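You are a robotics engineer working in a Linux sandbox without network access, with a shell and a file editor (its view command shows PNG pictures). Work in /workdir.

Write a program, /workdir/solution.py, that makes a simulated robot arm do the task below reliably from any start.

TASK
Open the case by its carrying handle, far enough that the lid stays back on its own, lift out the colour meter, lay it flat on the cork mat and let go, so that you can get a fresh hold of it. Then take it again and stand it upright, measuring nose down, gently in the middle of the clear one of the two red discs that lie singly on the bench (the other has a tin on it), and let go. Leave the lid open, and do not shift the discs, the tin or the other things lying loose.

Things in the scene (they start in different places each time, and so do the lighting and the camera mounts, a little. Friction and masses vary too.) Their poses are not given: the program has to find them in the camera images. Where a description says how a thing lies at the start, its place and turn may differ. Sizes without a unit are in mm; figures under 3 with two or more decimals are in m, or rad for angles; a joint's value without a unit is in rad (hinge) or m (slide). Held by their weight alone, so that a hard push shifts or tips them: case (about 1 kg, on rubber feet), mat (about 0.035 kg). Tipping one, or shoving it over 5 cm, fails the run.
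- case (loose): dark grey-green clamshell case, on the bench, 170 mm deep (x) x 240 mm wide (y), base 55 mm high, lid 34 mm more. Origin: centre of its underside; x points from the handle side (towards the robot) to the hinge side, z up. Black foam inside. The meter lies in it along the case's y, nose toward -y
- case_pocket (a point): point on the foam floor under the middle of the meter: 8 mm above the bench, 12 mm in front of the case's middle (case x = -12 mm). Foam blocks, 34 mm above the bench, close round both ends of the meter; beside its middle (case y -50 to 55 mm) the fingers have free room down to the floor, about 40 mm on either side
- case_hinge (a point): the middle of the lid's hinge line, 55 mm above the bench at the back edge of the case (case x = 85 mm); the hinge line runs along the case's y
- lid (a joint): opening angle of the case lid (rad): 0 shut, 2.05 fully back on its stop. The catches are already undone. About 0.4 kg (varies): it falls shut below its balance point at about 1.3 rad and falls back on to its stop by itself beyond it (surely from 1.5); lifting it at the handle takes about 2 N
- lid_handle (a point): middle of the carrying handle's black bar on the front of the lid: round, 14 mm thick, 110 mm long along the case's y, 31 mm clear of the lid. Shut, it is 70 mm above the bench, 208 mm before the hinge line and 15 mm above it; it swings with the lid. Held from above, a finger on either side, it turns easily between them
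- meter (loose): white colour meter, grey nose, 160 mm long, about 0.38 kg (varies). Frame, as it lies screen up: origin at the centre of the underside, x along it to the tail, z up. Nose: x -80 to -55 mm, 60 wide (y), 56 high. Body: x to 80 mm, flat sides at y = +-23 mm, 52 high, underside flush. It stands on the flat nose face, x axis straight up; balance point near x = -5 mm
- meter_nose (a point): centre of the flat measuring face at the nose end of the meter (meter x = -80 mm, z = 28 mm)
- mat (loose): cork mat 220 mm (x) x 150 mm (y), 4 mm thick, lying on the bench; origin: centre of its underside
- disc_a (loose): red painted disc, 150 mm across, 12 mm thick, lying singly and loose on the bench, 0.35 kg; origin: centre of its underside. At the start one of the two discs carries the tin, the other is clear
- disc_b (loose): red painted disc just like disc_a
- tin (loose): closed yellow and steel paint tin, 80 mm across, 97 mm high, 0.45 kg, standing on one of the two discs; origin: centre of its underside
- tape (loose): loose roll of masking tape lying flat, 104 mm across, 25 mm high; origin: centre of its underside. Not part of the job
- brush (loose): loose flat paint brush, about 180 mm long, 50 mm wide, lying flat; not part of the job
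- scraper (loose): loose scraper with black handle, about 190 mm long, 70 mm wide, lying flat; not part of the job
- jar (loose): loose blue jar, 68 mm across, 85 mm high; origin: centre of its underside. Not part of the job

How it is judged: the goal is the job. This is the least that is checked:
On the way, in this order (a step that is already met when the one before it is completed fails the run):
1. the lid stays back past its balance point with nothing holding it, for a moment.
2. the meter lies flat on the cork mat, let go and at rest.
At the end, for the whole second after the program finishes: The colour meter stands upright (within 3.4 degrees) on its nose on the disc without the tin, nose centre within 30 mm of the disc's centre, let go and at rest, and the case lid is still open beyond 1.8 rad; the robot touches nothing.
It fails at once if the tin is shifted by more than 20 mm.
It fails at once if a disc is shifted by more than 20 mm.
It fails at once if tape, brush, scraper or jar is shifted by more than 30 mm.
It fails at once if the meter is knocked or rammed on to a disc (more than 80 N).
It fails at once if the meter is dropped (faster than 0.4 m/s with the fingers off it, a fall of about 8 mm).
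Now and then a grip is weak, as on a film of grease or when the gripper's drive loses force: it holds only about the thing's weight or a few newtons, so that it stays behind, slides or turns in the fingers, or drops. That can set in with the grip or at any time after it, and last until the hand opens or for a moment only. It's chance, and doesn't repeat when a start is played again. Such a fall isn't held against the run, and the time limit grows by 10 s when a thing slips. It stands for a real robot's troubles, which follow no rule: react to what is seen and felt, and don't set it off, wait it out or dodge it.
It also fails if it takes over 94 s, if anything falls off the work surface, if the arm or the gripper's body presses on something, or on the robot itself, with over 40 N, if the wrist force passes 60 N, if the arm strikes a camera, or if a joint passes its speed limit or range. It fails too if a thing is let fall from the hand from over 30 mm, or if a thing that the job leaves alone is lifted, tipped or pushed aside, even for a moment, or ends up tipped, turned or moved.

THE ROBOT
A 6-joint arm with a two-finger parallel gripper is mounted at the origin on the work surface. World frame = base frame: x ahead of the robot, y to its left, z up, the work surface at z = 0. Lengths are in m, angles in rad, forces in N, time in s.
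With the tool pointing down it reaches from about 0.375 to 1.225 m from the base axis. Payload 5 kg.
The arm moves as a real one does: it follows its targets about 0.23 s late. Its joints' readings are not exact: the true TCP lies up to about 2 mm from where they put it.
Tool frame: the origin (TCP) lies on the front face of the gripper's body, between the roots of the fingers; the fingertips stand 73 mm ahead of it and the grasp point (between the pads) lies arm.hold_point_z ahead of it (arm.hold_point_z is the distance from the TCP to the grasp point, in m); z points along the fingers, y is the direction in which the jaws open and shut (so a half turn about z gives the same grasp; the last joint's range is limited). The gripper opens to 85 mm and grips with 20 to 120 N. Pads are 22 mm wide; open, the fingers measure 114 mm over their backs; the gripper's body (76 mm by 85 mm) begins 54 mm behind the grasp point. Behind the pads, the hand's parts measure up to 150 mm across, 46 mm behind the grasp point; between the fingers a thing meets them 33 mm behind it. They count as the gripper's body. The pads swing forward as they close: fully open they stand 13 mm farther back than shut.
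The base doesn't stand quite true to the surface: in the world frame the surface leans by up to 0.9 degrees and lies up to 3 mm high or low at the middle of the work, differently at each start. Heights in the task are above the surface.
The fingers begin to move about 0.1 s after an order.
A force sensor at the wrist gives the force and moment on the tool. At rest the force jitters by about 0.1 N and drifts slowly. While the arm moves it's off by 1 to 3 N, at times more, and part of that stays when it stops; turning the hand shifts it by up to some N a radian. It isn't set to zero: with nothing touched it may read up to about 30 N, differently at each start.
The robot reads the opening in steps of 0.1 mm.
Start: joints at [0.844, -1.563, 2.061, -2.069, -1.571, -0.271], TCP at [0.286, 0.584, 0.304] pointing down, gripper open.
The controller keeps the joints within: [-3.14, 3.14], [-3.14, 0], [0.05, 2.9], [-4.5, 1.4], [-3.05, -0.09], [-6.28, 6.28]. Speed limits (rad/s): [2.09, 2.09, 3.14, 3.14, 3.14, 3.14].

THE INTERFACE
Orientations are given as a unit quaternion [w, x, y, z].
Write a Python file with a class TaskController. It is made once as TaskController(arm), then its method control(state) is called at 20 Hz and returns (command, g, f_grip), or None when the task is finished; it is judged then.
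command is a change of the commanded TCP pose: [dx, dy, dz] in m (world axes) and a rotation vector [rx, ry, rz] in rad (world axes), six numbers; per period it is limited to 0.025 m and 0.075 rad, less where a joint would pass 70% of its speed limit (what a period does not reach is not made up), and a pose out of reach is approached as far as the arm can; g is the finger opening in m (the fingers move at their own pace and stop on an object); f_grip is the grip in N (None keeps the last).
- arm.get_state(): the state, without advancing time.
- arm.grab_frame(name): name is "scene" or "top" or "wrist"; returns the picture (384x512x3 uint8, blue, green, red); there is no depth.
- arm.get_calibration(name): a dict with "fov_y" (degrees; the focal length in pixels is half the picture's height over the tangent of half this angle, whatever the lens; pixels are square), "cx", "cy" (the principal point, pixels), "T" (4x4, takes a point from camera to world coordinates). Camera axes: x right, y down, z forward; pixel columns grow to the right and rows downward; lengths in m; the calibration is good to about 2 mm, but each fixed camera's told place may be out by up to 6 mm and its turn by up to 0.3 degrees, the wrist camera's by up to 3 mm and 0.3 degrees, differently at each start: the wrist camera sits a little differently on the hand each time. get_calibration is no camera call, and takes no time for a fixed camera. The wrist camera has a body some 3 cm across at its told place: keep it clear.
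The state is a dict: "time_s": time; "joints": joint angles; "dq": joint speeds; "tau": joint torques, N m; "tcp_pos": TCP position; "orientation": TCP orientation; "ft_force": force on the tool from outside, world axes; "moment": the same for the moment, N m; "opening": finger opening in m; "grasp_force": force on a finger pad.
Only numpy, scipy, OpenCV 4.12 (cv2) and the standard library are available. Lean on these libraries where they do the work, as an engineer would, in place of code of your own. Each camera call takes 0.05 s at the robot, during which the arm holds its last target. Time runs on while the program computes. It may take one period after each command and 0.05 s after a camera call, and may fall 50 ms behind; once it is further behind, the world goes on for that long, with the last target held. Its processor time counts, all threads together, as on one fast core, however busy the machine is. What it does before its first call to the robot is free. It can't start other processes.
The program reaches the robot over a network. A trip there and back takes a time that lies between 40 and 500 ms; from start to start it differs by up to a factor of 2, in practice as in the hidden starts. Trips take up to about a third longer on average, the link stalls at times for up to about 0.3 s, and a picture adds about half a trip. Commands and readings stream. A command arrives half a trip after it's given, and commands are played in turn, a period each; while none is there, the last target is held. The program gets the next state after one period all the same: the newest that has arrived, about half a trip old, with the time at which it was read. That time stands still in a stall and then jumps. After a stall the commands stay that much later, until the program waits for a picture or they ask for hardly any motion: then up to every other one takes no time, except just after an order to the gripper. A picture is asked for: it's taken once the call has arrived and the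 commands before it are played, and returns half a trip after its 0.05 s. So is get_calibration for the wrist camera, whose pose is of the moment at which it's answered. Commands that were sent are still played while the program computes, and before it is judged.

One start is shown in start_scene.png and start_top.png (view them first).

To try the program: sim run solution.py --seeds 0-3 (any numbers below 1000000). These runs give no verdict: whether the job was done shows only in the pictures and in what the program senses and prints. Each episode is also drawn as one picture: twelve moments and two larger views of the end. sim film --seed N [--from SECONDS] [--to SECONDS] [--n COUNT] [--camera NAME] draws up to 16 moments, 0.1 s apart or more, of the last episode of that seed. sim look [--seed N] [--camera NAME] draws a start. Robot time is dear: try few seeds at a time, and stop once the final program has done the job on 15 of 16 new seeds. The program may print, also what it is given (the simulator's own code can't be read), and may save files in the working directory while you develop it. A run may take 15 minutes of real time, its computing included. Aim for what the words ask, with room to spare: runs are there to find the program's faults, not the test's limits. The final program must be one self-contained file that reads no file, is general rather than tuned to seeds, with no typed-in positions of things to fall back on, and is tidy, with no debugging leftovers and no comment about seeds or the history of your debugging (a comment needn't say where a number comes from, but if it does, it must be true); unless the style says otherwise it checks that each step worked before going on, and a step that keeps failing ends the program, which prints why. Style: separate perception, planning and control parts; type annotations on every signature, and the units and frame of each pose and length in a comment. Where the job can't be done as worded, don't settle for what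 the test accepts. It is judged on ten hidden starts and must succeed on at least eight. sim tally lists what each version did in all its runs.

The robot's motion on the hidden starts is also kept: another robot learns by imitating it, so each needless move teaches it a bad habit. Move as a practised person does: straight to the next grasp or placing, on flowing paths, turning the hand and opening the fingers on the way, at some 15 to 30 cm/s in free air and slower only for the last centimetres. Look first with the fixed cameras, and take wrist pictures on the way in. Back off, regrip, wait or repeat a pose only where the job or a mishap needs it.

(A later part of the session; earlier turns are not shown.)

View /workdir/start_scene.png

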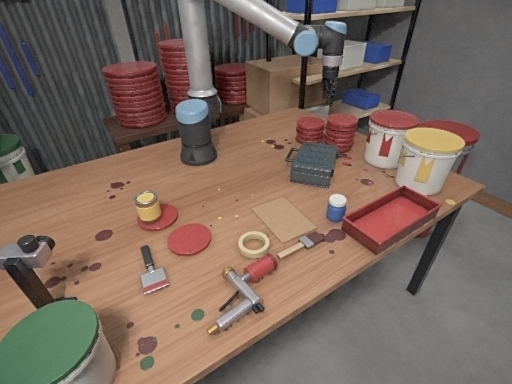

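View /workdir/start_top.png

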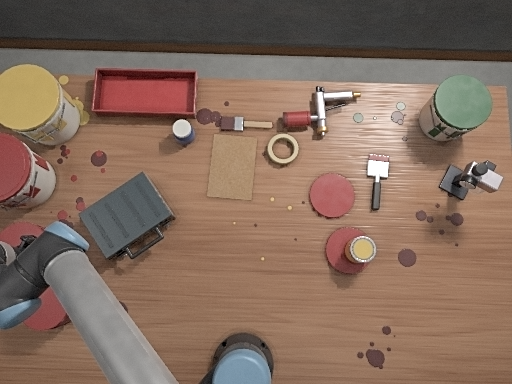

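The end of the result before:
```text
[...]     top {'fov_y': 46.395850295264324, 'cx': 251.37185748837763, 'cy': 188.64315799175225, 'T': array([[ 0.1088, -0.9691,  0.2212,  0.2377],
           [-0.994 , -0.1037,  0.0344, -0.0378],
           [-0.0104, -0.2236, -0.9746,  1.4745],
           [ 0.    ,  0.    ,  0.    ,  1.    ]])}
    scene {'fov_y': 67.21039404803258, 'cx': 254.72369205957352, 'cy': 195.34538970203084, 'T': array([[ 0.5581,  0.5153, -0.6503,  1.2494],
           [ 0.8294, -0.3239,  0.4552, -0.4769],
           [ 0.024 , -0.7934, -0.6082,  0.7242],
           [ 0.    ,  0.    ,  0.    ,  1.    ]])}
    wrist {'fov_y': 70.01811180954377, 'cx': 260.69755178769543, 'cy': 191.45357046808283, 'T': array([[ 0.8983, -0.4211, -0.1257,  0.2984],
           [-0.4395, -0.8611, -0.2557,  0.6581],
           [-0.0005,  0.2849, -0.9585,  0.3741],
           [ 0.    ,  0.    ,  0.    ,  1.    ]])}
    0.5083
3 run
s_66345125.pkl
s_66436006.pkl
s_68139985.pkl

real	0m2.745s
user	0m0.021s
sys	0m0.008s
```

```bash
cd /workdir; mv data/s_66345125.pkl data/s0.pkl; mv data/s_68139985.pkl data/s1.pkl; mv data/s_66436006.pkl data/s2.pkl
cat > t1.py <<'E'
import pickle,numpy as np,cv2
np.set_printoptions(precision=4,suppress=True)
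D=[pickle.load(open(f'data/s{i}.pkl','rb')) for i in range(3)]
d=[0.1807,0,0,0.17415,0.11985,0.11655];a=[0,-0.6127,-0.57155,0,0,0];al=[np.pi/2,0,0,np.pi/2,-np.pi/2,0]
T=np.diag([-1.,-1,1,1])
for q,dd,aa,l in zip(D[0]['st']['joints'],d,a,al):
    c,s=np.cos(q),np.sin(q);T=T@np.array([[c,-s*np.cos(l),s*np.sin(l),aa*c],[s,c*np.cos(l),-c*np.sin(l),aa*s],[0,np.sin(l),np.cos(l),dd],[0,0,0,1]]);print(T[:3,3])
print(T,D[0]['st']['tcp_pos'])
up=lambda i,k:cv2.resize(i,None,fx=k,fy=k,interpolation=cv2.INTER_CUBIC)
cv2.imwrite('m.png',up(D[0]['top'][0],3))
cv2.imwrite('m2.png',np.vstack([up((255*(x['wrist'][0][220:,:]/255)**.5).astype('uint8'),2.5) for x in D]))
E
python3 t1.py
```

View /workdir/m.png

View /workdir/m2.png

```text
[0.     0.     0.1807]
[0.0031 0.0034 0.7934]
[0.3367 0.3787 0.5204]
[0.2066 0.4944 0.5204]
[0.2862 0.584  0.5204]
[0.2862 0.584  0.4039]
[[ 0.8979 -0.4402  0.0001  0.2862]
 [-0.4402 -0.8979  0.0001  0.584 ]
 [ 0.     -0.0001 -1.      0.4039]
 [ 0.      0.      0.      1.    ]] [0.2861 0.5836 0.3039]
```

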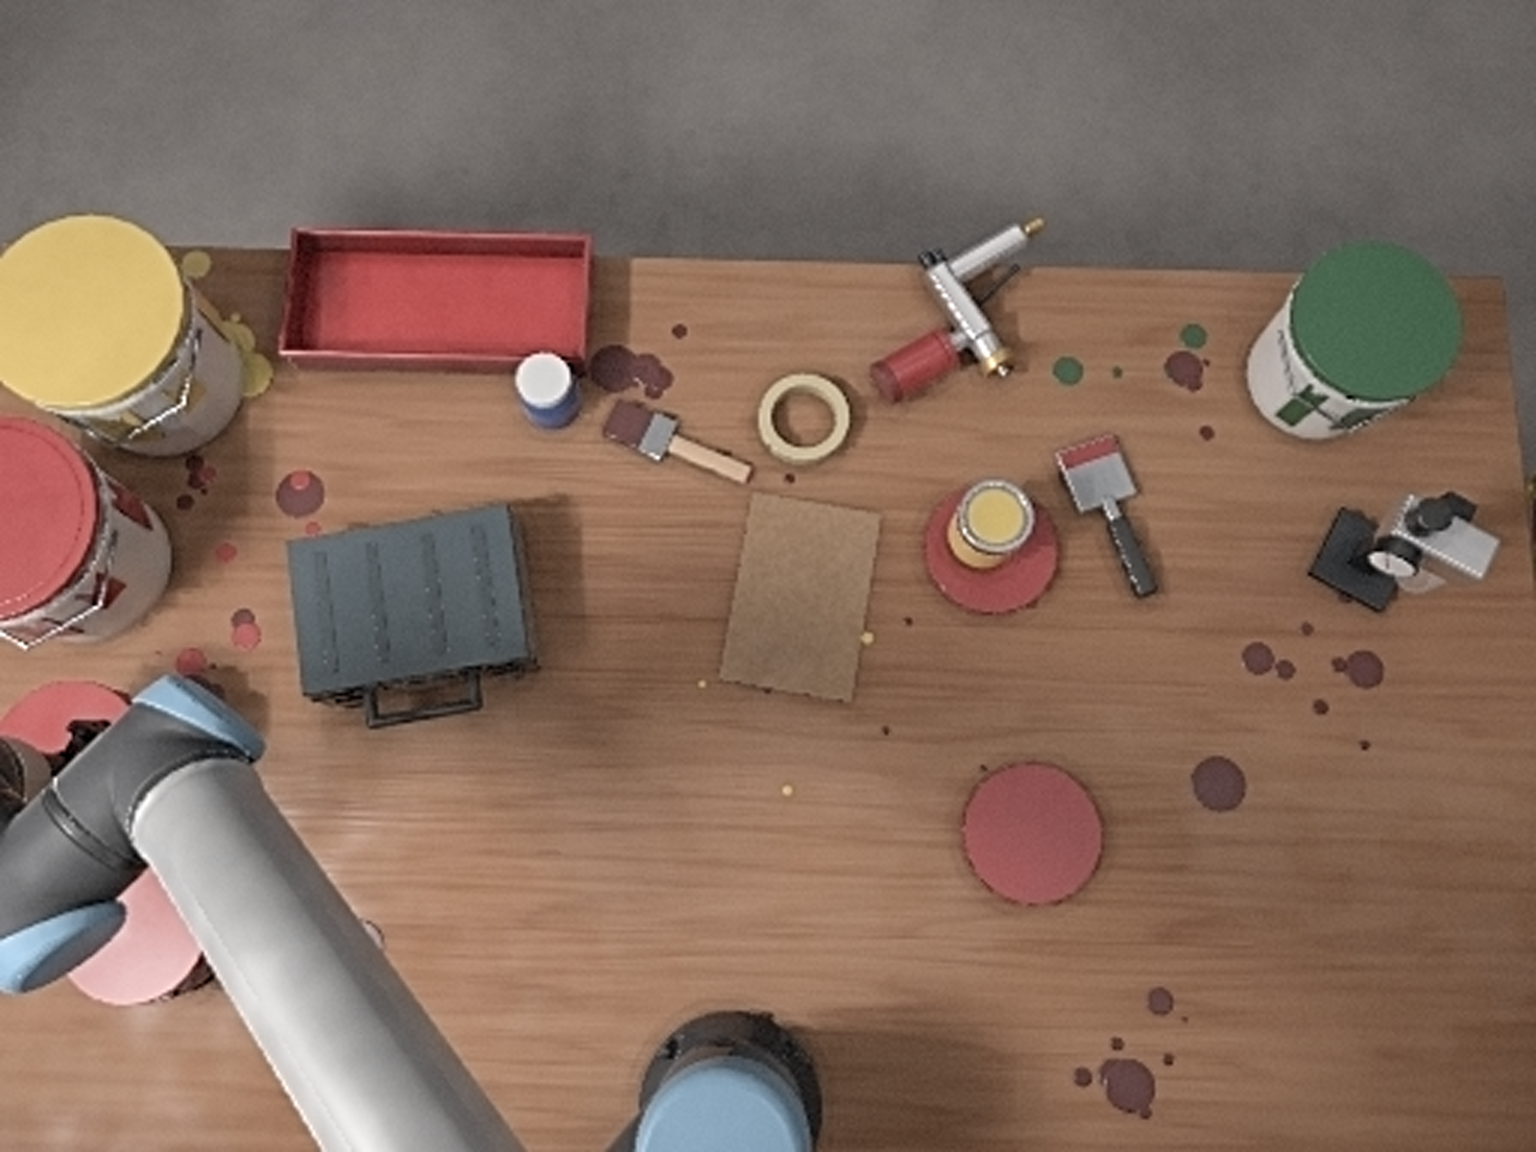

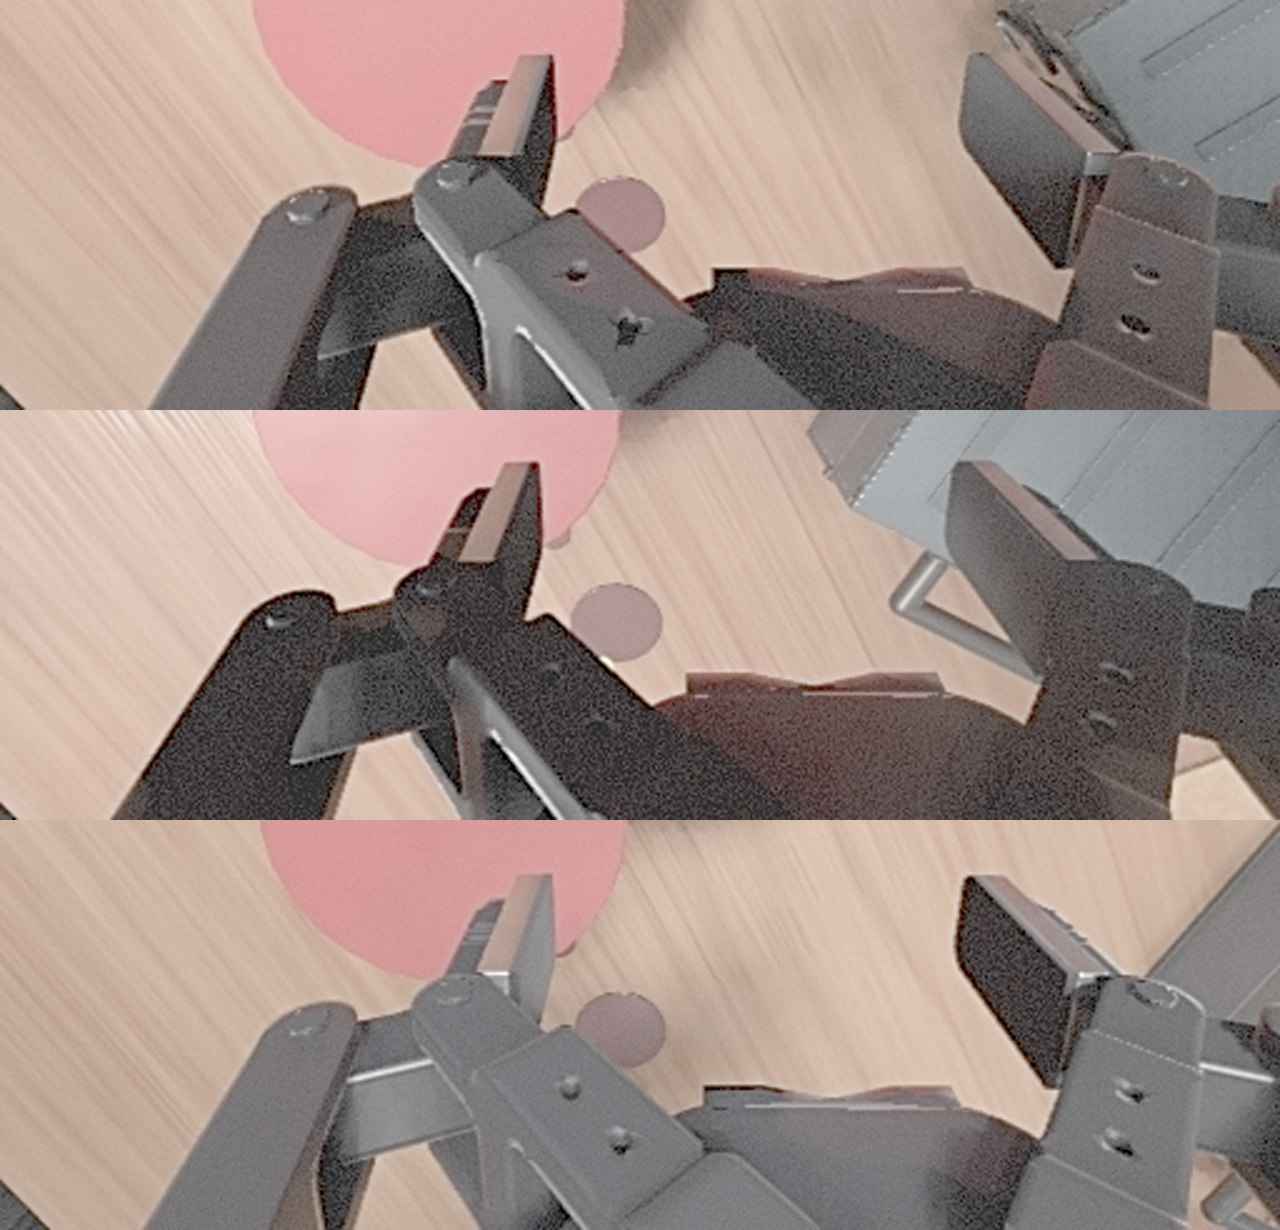

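```bash
cd /workdir; mkdir -p looks; for s in $(seq 100 139); do p=$(sim look --seed $s --camera top | awk '{print $2}'); cp $p looks/t$s.png; done
cat > t2.py <<'E'
import cv2,numpy as np,glob
F=sorted(glob.glob('looks/t*.png'))
I=[cv2.imread(f)[70:340,40:440] for f in F[:20]]
cv2.imwrite('m.png',np.vstack([np.hstack(I[k*4:k*4+4]) for k in range(5)]))
O=[]
for i in I:
    h=cv2.cvtColor(cv2.GaussianBlur(i.astype('f')/255,(0,0),1),cv2.COLOR_BGR2HSV)[...,0];h=(h+180)%360-180
    O.append(cv2.applyColorMap(np.clip((h+10)*5,0,255).astype('uint8'),cv2.COLORMAP_TURBO))
cv2.imwrite('m2.png',np.vstack([np.hstack(O[k*4:k*4+4]) for k in range(5)]))
E
python3 t2.py
```

View /workdir/m.png

View /workdir/m2.png

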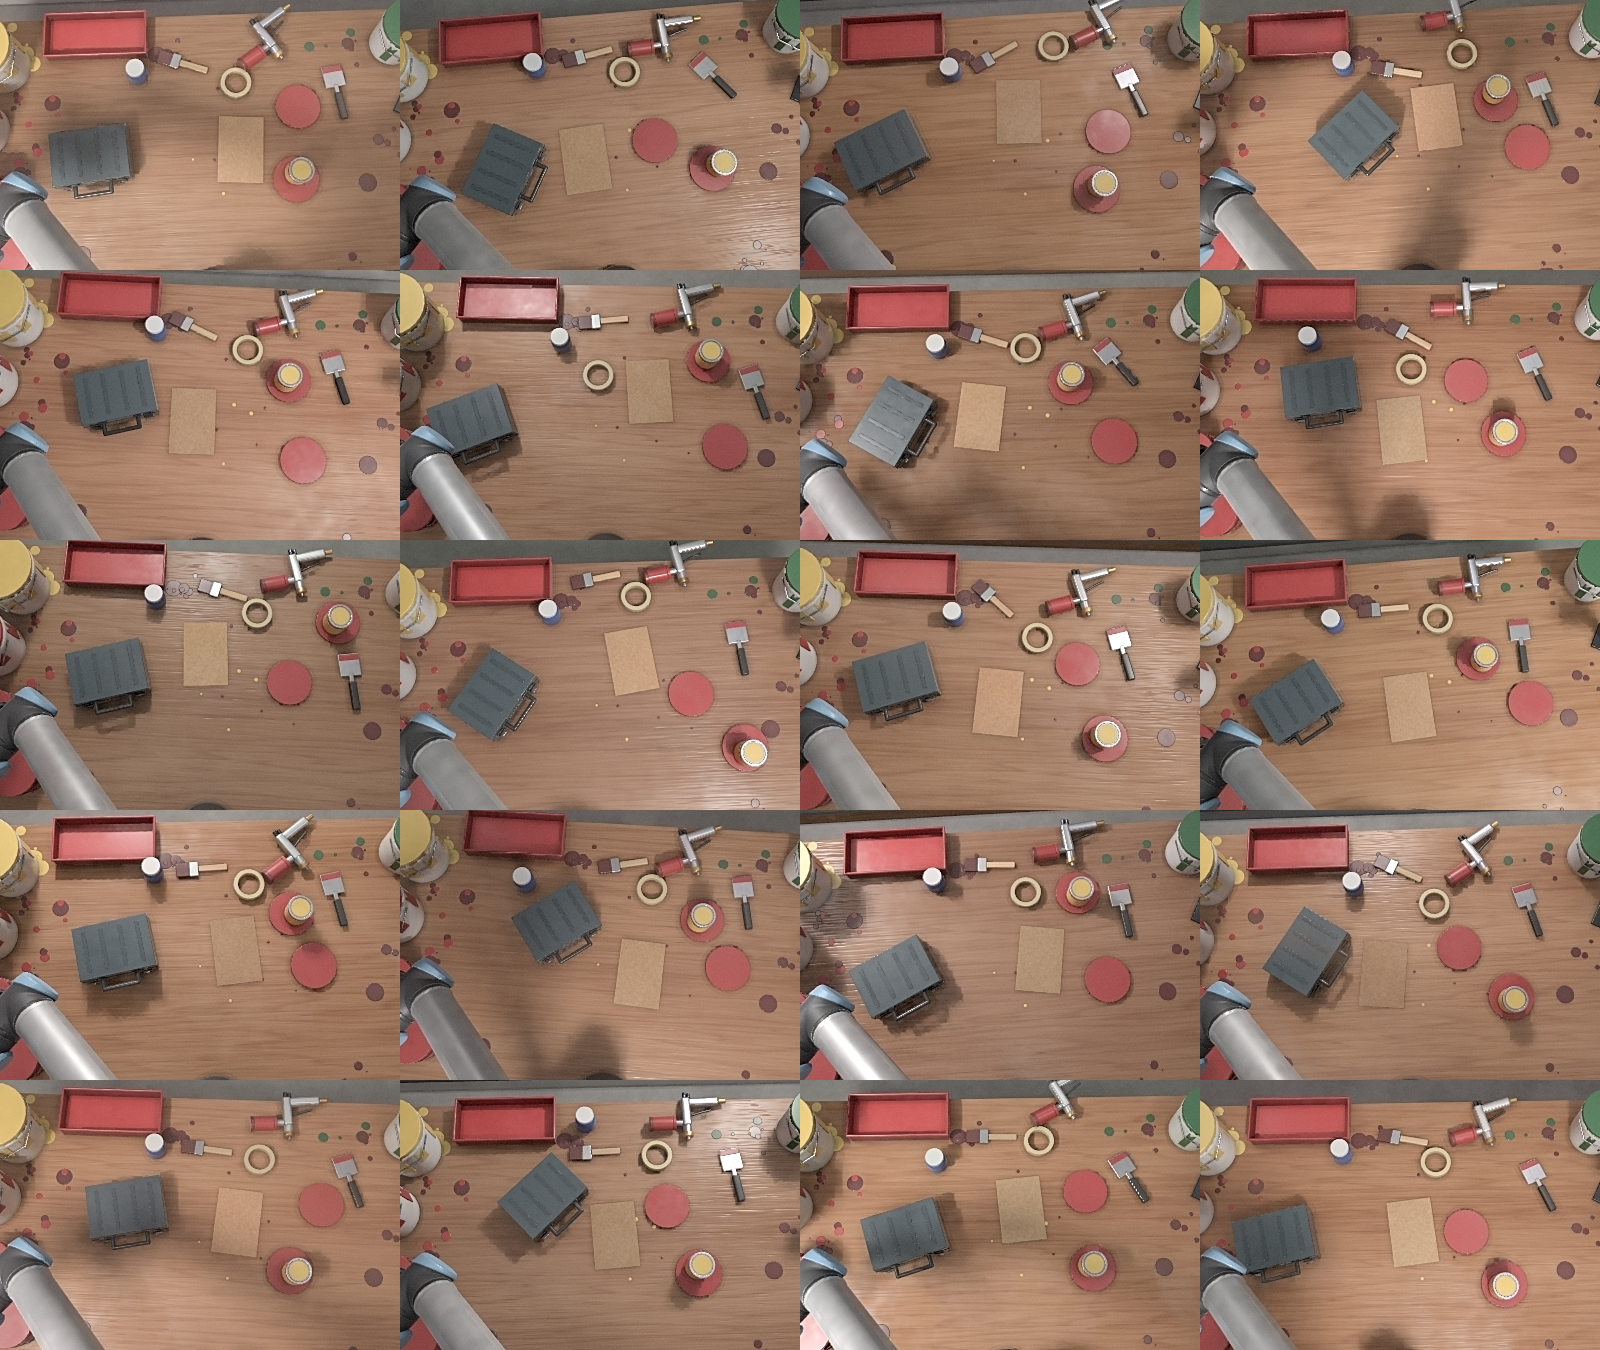

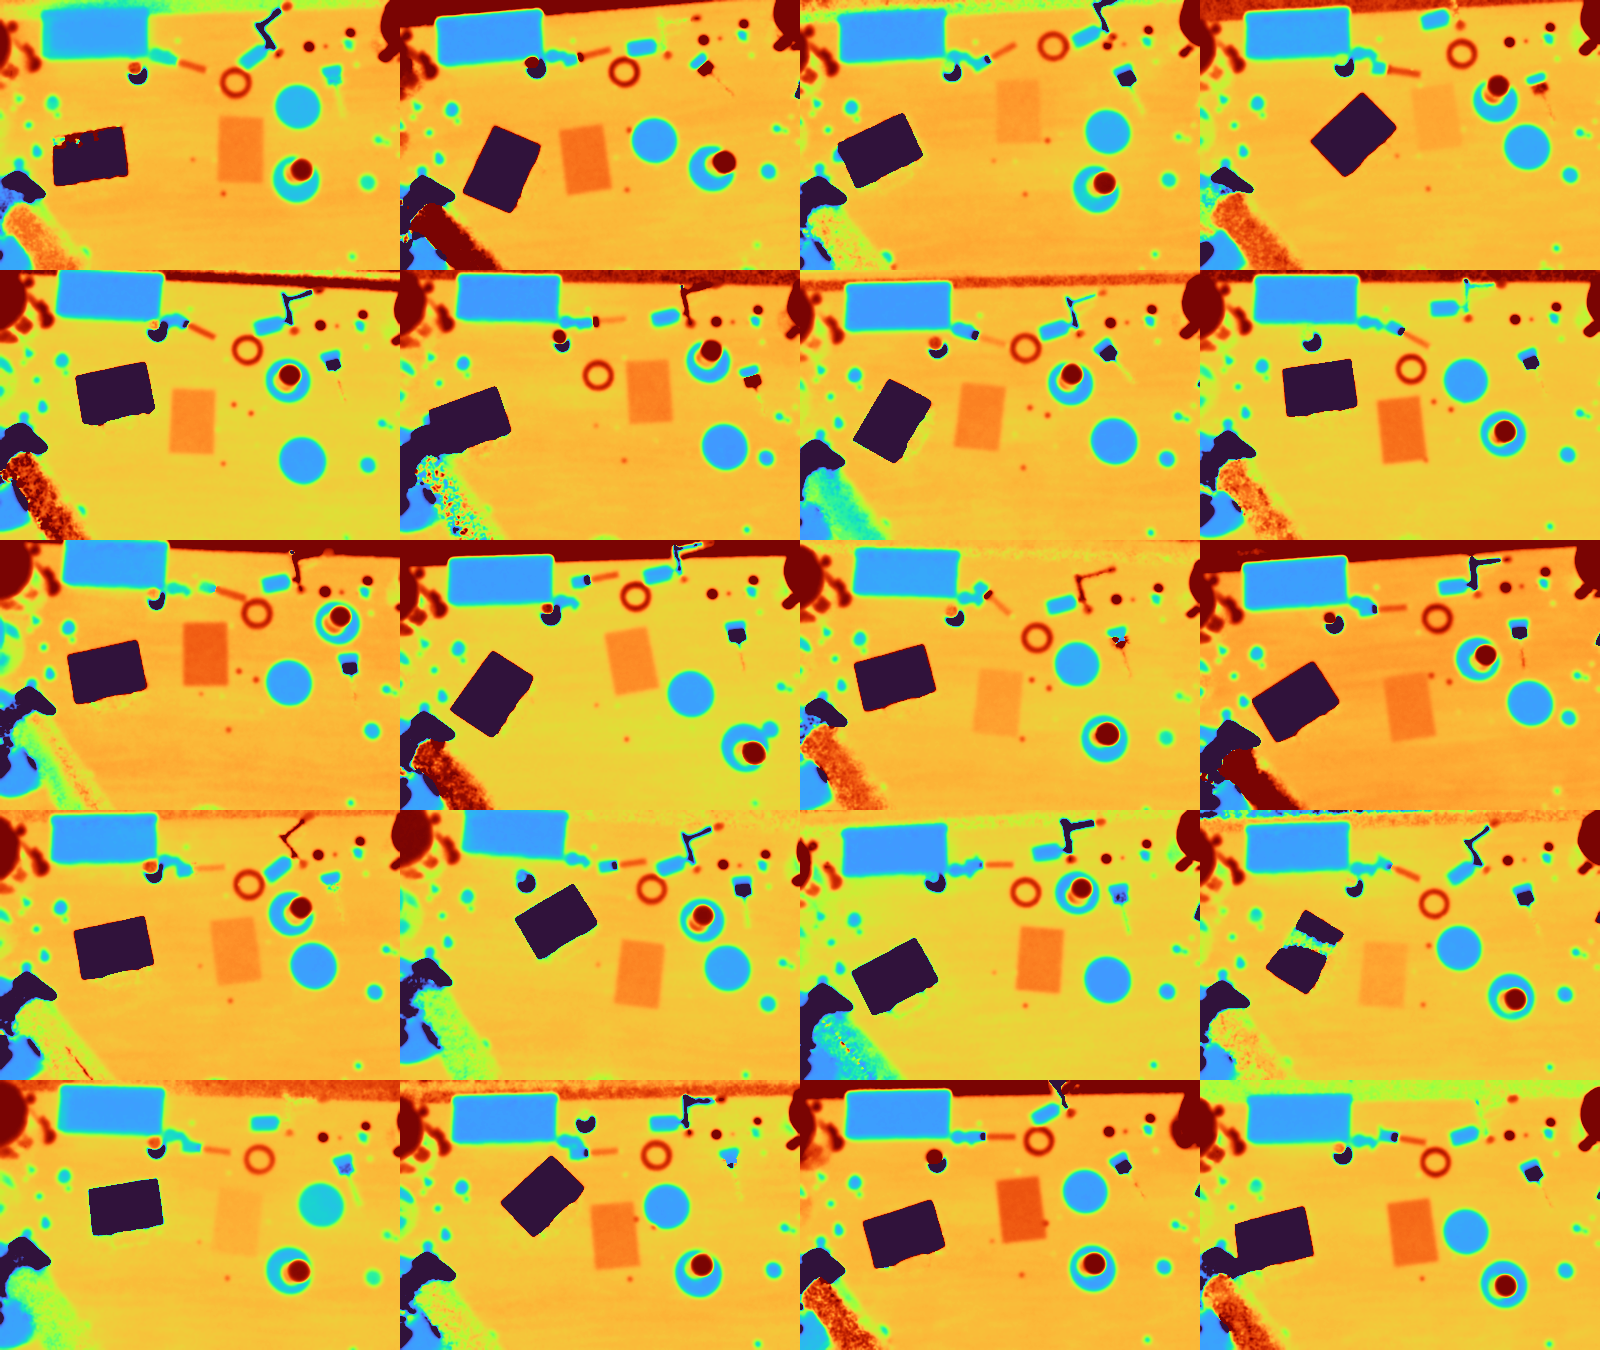

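```bash
cd /workdir; mkdir -p src; cat > src/a_base.py <<'E'
"""Open the case, lay the colour meter on the mat, regrasp it and stand it on the clear disc.

Lengths are in m, angles in rad, forces in N and times in s unless a comment says otherwise.
A Pose is a 4x4 matrix from a thing's own frame to the world frame.
A Hand is [x, y, z, heading, pitch]: the grasp point (m, world), the compass direction of the
tool's x axis (the camera's side; rad, not wrapped) and how far the fingers are swung from
straight down toward that direction (rad). The jaws always open horizontally.

Parts: shared geometry, perception, planning, control, and the task that strings them together.
"""
from __future__ import annotations

from dataclasses import dataclass, field
from itertools import product
from typing import Any, Callable, Generator, Optional, Sequence

import cv2
import numpy as np
from scipy.optimize import least_squares
from scipy.spatial.transform import Rotation

cv2.setNumThreads(1)

Array = np.ndarray
Pose = np.ndarray
Hand = np.ndarray
Command = tuple[Array, float, float]  # TCP step (m and rad, world), opening (m), grip (N)
Steps = Generator[Command, None, Any]


class TaskFailure(Exception):
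    """A step cannot be done; the message says why."""


# ======================================================================================
# Shared geometry
# ======================================================================================

CASE_HALF = np.array([0.085, 0.120])       # m, case x and y
CASE_TOP = 0.089                           # m, case z of the shut lid's top
CASE_RIM = 0.055                           # m, case z of the base's rim
HINGE = np.array([0.085, 0.0, 0.055])      # m, case frame
HANDLE = np.array([-0.123, 0.0, 0.070])    # m, case frame, lid shut
HANDLE_RADIUS = 0.007                      # m
POCKET = np.array([-0.012, 0.0, 0.008])    # m, case frame
LID_STOP = 2.05                            # rad
MAT_HALF = np.array([0.110, 0.075])        # m, mat x and y
MAT_TOP = 0.004                            # m, mat z
DISC_RADIUS = 0.075                        # m
DISC_TOP = 0.012                           # m, disc z
HOLD_Z = 0.0539


def make_pose(position: Sequence[float], rotation: Array) -> Pose:
    """Pose from a position (m) and a 3x3 rotation, both in the parent frame."""
    pose = np.eye(4)
    pose[:3, :3], pose[:3, 3] = rotation, position
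    return pose


def turn(axes: str, *angles: float) -> Array:
    """3x3 rotation by angles (rad) about the named axes, each taken in the frame turned so far."""
    return Rotation.from_euler(axes.upper(), np.squeeze(angles)).as_matrix()


def transform(pose: Pose, points: Sequence) -> Array:
    """Points (m) taken from the pose's own frame to its parent frame."""
    return np.asarray(points) @ pose[:3, :3].T + pose[:3, 3]


def bearing(vector: Array) -> float:
    """Compass direction (rad, world) of a vector."""
    return float(np.arctan2(vector[1], vector[0]))


def wrap(angle: float) -> float:
    """The same angle within +-pi (rad)."""
    return (angle + np.pi) % (2 * np.pi) - np.pi


def tool_pose(hand: Hand) -> Pose:
    """Pose of the TCP (world) for a Hand."""
    rotation = turn("zyx", hand[3], -hand[4], np.pi)
    return make_pose(hand[:3] - HOLD_Z * rotation[:, 2], rotation)
E
cat > src/b_top.py <<'E'


# ======================================================================================
# Perception
# ======================================================================================

LENS_K1 = {"top": 0.0, "scene": 0.0, "wrist": 0.0}


class View:
    """A picture together with the camera that took it."""

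    def __init__(self, name: str, image: Array, calibration: dict, pose: Pose) -> None:
        focal = 0.5 * image.shape[0] / np.tan(np.radians(calibration["fov_y"]) / 2)
        self.image = image
        self.pose = pose                                                # camera to world, m
        self.focal = focal                                              # pixels
        self.centre = np.array([calibration["cx"], calibration["cy"]])  # pixels
        self.k1 = LENS_K1[name]

    def project(self, points: Array) -> Array:
        """Pixels of points (m, world)."""
        local = (points - self.pose[:3, 3]) @ self.pose[:3, :3]
        flat = local[..., :2] / np.maximum(local[..., 2:], 1e-3)
        radius2 = np.minimum((flat ** 2).sum(-1, keepdims=True), 2.0)
        return self.centre + self.focal * flat * (1 + self.k1 * radius2)


def sample(image: Array, pixels: Array) -> Array:
    """Image values at a 2-D array of sub-pixel places."""
    return cv2.remap(image, pixels.astype(np.float32), None, cv2.INTER_LINEAR,
                     borderMode=cv2.BORDER_REPLICATE)


class BenchMap:
    """A view redrawn on a level plane in front of the robot; columns run along x, rows along y."""

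    CELL = 0.005                      # m
    CORNER = np.array([0.20, -0.70])  # m, world x and y of the first cell
    SIZE = (170, 280)                 # cells along x and y

    def __init__(self, view: View, height: float) -> None:
        """height: m, world z of the plane."""
        cells = np.dstack(np.meshgrid(np.arange(self.SIZE[0]), np.arange(self.SIZE[1])))
        self.points = np.dstack([self.CORNER + self.CELL * cells, np.full(cells.shape[:2], height)])
        smooth = cv2.GaussianBlur(view.image.astype(np.float32), (0, 0), 0.8)
        self.colour = sample(smooth, view.project(self.points))
        hue, self.saturation, self.value = cv2.split(cv2.cvtColor(self.colour, cv2.COLOR_BGR2HSV))
        hue = (hue + 180) % 360 - 180
        self.hue = hue - np.median(hue)  # degrees from the hue of the bench

    def best_rectangle(self, layers: Array, score: Callable[[Array], Array]) -> tuple[Array, float, float]:
        """Place (m, world), yaw (rad, within +-pi/2) and score at which `score` peaks.

        `score` rates every cell of the layers after they have been turned by the yaw under trial.
        """
        side = max(self.SIZE)
        best = (np.zeros(2), 0.0, -np.inf)
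        for yaw in np.radians(np.arange(-90, 90, 5)):
            spin = turn("z", yaw)[:2, :2]
            to_map = np.c_[spin, np.array(self.SIZE) / 2 - spin @ [side / 2, side / 2]]
            turned = cv2.warpAffine(layers, to_map, (side, side), borderMode=cv2.BORDER_REPLICATE,
                                    flags=cv2.INTER_LINEAR | cv2.WARP_INVERSE_MAP)
            _, peak, _, cell = cv2.minMaxLoc(score(turned))
            if peak > best[2]:
                best = (self.CORNER + self.CELL * (to_map @ [*cell, 1]), float(yaw), peak)
        return best


def cells(half: Array) -> tuple[int, int]:
    """Odd size in map cells of a rectangle with the given half sizes (m)."""
    return tuple(int(2 * round(h / BenchMap.CELL) + 1) for h in half)


def spot_case(view: View) -> Optional[Pose]:
    """Rough pose of the shut case: a dark, colourless rectangle on the wood, handle to the robot."""
    bench = BenchMap(view, CASE_TOP - 0.01)
    blue, _, red = cv2.split(bench.colour)
    grey = ((red < 1.12 * blue) & (red > 0.55 * blue) & (bench.value < 190)).astype(np.float32)
    inner, outer = cells(CASE_HALF), cells(CASE_HALF + 0.04)
    place, yaw, score = bench.best_rectangle(grey, lambda g: 2 * cv2.blur(g, inner) - 2 * cv2.blur(g, outer))
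    if abs(wrap(yaw - bearing(place))) > np.pi / 2:
        yaw += np.pi
    DBG['case']=score
    return make_pose([*place, 0.0], turn("z", yaw)) if score > 0.5 else None


def spot_mat(view: View) -> Optional[Pose]:
    """Rough pose of the mat: four straight steps in hue or brightness round a cork-coloured patch."""
    bench = BenchMap(view, MAT_TOP)
    cork = (np.abs(bench.hue - 6) < 12) & (bench.saturation > 0.15)
    layers = np.dstack([np.clip(bench.hue, -6, 14) / 3, np.log(bench.value + 5) / 0.12, cork]).astype(np.float32)
    length, width = cells(MAT_HALF)

    def score(turned: Array) -> Array:
        sides = []
        for axis, window, reach in ((1, (1, width - 4), length // 2), (0, (length - 4, 1), width // 2)):
            mean = cv2.blur(turned, window)
            step = np.roll(mean, 2, axis) - np.roll(mean, -2, axis)
            size = np.hypot(step[..., 0], step[..., 1])
            size /= 1 + size
            sides += [np.roll(size, reach, axis), np.roll(size, -reach, axis)]
        return np.prod(sides, axis=0) * (cv2.blur(turned[..., 2], (length - 4, width - 4)) > 0.95)

    place, yaw, peak = bench.best_rectangle(layers, score)
    DBG['mat']=peak
    return make_pose([*place, 0.0], turn("z", yaw)) if peak > 0.005 else None


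def spot_discs(view: View) -> Optional[tuple[Pose, Pose]]:
    """Rough poses of the clear disc and of the disc that carries the tin."""
    bench = BenchMap(view, DISC_TOP)
    red = ((bench.hue < -10) & (bench.hue > -45) & (bench.saturation > 0.15)).astype(np.float32)
    wood = ((np.abs(bench.hue - 2) < 12) & (bench.saturation > 0.12)).astype(np.float32)
    distance = BenchMap.CELL * np.hypot(*np.mgrid[-22:23, -22:23])

    def share(mask: Array, low: float, high: float) -> Array:
        ring = ((distance >= low) & (distance < high)).astype(np.float32)
        return cv2.filter2D(mask, -1, ring / ring.sum(), borderType=cv2.BORDER_CONSTANT)

    score = share(red, DISC_RADIUS - 0.02, DISC_RADIUS) * share(wood, DISC_RADIUS, DISC_RADIUS + 0.02)
    score -= share(red, DISC_RADIUS, DISC_RADIUS + 0.02)
    bare = share(red, 0.0, DISC_RADIUS - 0.01)
    found = []
    for _ in range(2):
        _, peak, _, (column, row) = cv2.minMaxLoc(score)
        found.append((bare[row, column], peak, bench.points[row, column] - [0, 0, DISC_TOP]))
        cv2.circle(score, (column, row), int(1.8 * DISC_RADIUS / BenchMap.CELL), -1.0, -1)
    taken, clear = sorted(found, key=lambda disc: disc[0])
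    DBG['disc']=np.round([taken[0],taken[1],clear[0],clear[1],score.max()],2)
    if clear[0] < 0.9 or taken[0] > 0.85:
        return None
    return make_pose(clear[2], np.eye(3)), make_pose(taken[2], np.eye(3))
DBG={}
E
cat > t3.py <<'E'
exec(open('src/a_base.py').read()+open('src/b_top.py').read())
import pickle,glob,time
c=pickle.load(open('data/s0.pkl','rb'))['top'][1]
O=[]
for f in sorted(glob.glob('looks/t*.png')):
    im=cv2.imread(f);v=View('top',im.copy(),c,c['T'])
    t=time.time();cs=spot_case(v);m=spot_mat(v);d=spot_discs(v);t=time.time()-t
    print(f[-7:-4],round(t,2),round(DBG['case'],2),round(DBG['mat'],3),DBG['disc'],cs[:2,3].round(2),round(np.degrees(bearing(cs[:,0]))),m[:2,3].round(2),d and d[0][:2,3].round(2))
    for p,h,z in((cs,CASE_HALF,CASE_TOP),(m,MAT_HALF,0)):
        cv2.polylines(im,[v.project(transform(p,[[a*h[0],b*h[1],z] for a,b in((1,1),(1,-1),(-1,-1),(-1,1))])).round().astype('i')],True,(0,255,0))
    if d:cv2.circle(im,tuple(v.project(d[0][:3,3]).astype(int).tolist()),3,(255,0,0),-1)
    O.append(cv2.resize(im[110:320,50:430],None,fx=.8,fy=.8,interpolation=cv2.INTER_AREA))
cv2.imwrite('m.png',np.vstack([np.hstack(O[k*5:k*5+5]) for k in range(8)]))
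E
python3 t3.py
```

View /workdir/m.png

```text
100 0.17 0.91 0.248 [0.54 0.65 1.   0.65 0.22] [0.43 0.37] 10 [0.82 0.69] [ 0.62 -0.3 ]
101 0.15 0.87 0.143 [0.62 0.62 1.   0.72 0.23] [0.39 0.32] 70 [0.87 0.06] [ 0.5  -0.16]
102 0.17 0.91 0.221 [0.56 0.61 1.   0.76 0.23] [0.45 0.4 ] 30 [ 0.78 -0.69] [ 0.54 -0.34]
103 0.17 0.91 0.231 [0.56 0.54 1.   0.71 0.22] [0.5  0.17] 45 [0.76 0.7 ] [ 0.49 -0.4 ]
104 0.13 0.92 0.16 [0.43 0.74 1.   0.79 0.21] [0.54 0.3 ] 15 [0.46 0.05] [ 0.34 -0.31]
105 0.13 0.75 0.216 [0.52 0.65 1.   0.78 0.22] [0.44 0.44] 20 [0.67 0.06] [ 0.38 -0.39]
106 0.18 0.9 0.236 [0.53 0.62 1.   0.69 0.22] [0.45 0.36] 65 [0.48 0.09] [ 0.4  -0.35]
107 0.19 0.89 0.195 [0.51 0.85 1.   0.8  0.22] [0.56 0.28] 10 [0.44 0.02] [ 0.6  -0.19]
108 0.16 0.91 0.302 [0.39 0.6  1.   0.64 0.23] [0.51 0.32] 15 [0.91 0.72] [ 0.5  -0.27]
109 0.15 0.89 0.222 [0.5  0.45 1.   0.69 0.22] [0.44 0.36] 60 [ 0.57 -0.08] [ 0.46 -0.28]
110 0.16 0.9 0.172 [0.48 0.76 1.   0.76 0.24] [0.49 0.36] 20 [0.43 0.03] [ 0.56 -0.23]
111 0.19 0.89 0.131 [0.5  0.67 1.   0.74 0.23] [0.42 0.35] 35 [ 0.75 -0.24] [ 0.43 -0.41]
112 0.14 0.92 0.215 [0.55 0.55 1.   0.64 0.22] [0.49 0.3 ] 15 [0.72 0.71] [ 0.46 -0.35]
113 0.2 0.9 0.153 [0.44 0.8  1.   0.77 0.24] [0.58 0.17] 35 [ 0.42 -0.11] [ 0.45 -0.4 ]
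114 0.19 0.88 0.2 [0.42 0.72 1.   0.73 0.2 ] [0.4  0.35] 30 [ 0.74 -0.  ] [ 0.41 -0.34]
115 0.19 0.87 0.179 [0.51 0.86 1.   0.81 0.22] [0.48 0.32] 60 [0.83 0.77] [ 0.51 -0.17]
116 0.2 0.9 0.188 [0.53 0.69 1.   0.82 0.23] [0.53 0.26] 10 [ 0.67 -0.62] [ 0.56 -0.38]
117 0.18 0.91 0.152 [0.56 0.64 1.   0.67 0.22] [0.56 0.21] 45 [ 0.59 -0.57] [ 0.55 -0.2 ]
118 0.21 0.9 0.218 [0.54 0.8  1.   0.71 0.24] [0.44 0.33] 20 [ 0.54 -0.05] [ 0.6  -0.26]
119 0.19 0.81 0.215 [0.55 0.83 1.   0.81 0.23] [0.42 0.42] 15 [ 0.47 -0.02] [ 0.46 -0.19]
120 0.15 0.91 0.18 [0.51 0.7  1.   0.63 0.21] [0.51 0.22] 25 [ 0.61 -0.1 ] [ 0.62 -0.4 ]
121 0.18 0.89 0.234 [0.45 0.78 1.   0.61 0.21] [0.6  0.15] 5 [0.87 0.6 ] [ 0.28 -0.38]
122 0.15 0.91 0.192 [0.48 0.63 1.   0.72 0.22] [0.44 0.31] 50 [0.83 0.66] [ 0.4  -0.31]
123 0.19 0.89 0.219 [0.54 0.65 1.   0.76 0.21] [0.46 0.27] 25 [0.58 0.03] [ 0.62 -0.28]
124 0.2 0.91 0.191 [0.52 0.7  1.   0.74 0.24] [0.5  0.33] 50 [ 0.79 -0.68] [ 0.34 -0.24]
125 0.2 0.81 0.171 [0.52 0.82 1.   0.83 0.21] [0.46 0.42] 10 [0.77 0.66] [ 0.62 -0.34]
126 0.15 0.9 0.272 [0.67 0.56 1.   0.72 0.22] [0.55 0.27] 35 [ 0.92 -0.01] [ 0.38 -0.34]
127 0.15 0.89 0.192 [0.52 0.72 1.   0.79 0.22] [0.46 0.29] 35 [ 0.47 -0.02] [ 0.5  -0.21]
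128 0.19 0.9 0.17 [0.57 0.82 1.   0.78 0.23] [0.51 0.24] 15 [0.83 0.71] [ 0.56 -0.27]
129 0.21 0.9 0.177 [0.56 0.67 1.   0.77 0.21] [0.5  0.28] 45 [ 0.59 -0.08] [ 0.52 -0.33]
130 0.2 0.9 0.204 [0.45 0.59 1.   0.64 0.21] [0.54 0.17] 25 [ 0.62 -0.72] [ 0.42 -0.36]
131 0.21 0.89 0.155 [0.55 0.68 1.   0.79 0.23] [0.5  0.34] 25 [ 0.76 -0.14] [ 0.64 -0.31]
132 0.18 0.77 0.228 [0.51 0.82 1.   0.87 0.23] [0.41 0.35] 55 [ 0.49 -0.61] [ 0.64 -0.36]
133 0.21 0.89 0.231 [0.53 0.62 1.   0.73 0.22] [0.48 0.26] 35 [ 0.67 -0.62] [ 0.43 -0.25]
134 0.2 0.8 0.263 [0.51 0.73 1.   0.84 0.23] [0.41 0.42] 75 [ 0.81 -0.67] [ 0.57 -0.24]
135 0.2 0.89 0.245 [0.5  0.73 1.   0.7  0.23] [0.49 0.32] 60 [ 0.51 -0.03] [ 0.65 -0.26]
136 0.2 0.91 0.205 [0.55 0.72 1.   0.67 0.23] [0.53 0.28] 10 [ 0.9 -0. ] [ 0.55 -0.37]
137 0.23 0.8 0.264 [0.47 0.82 1.   0.86 0.2 ] [0.4  0.38] 45 [ 0.7  -0.69] [ 0.44 -0.37]
138 0.22 0.88 0.207 [0.5  0.8  1.   0.84 0.21] [0.53 0.34] 35 [ 0.75 -0.71] [ 0.64 -0.25]
139 0.21 0.82 0.22 [0.57 0.66 1.   0.69 0.24] [0.43 0.4 ] 10 [0.85 0.67] [ 0.48 -0.14]
```

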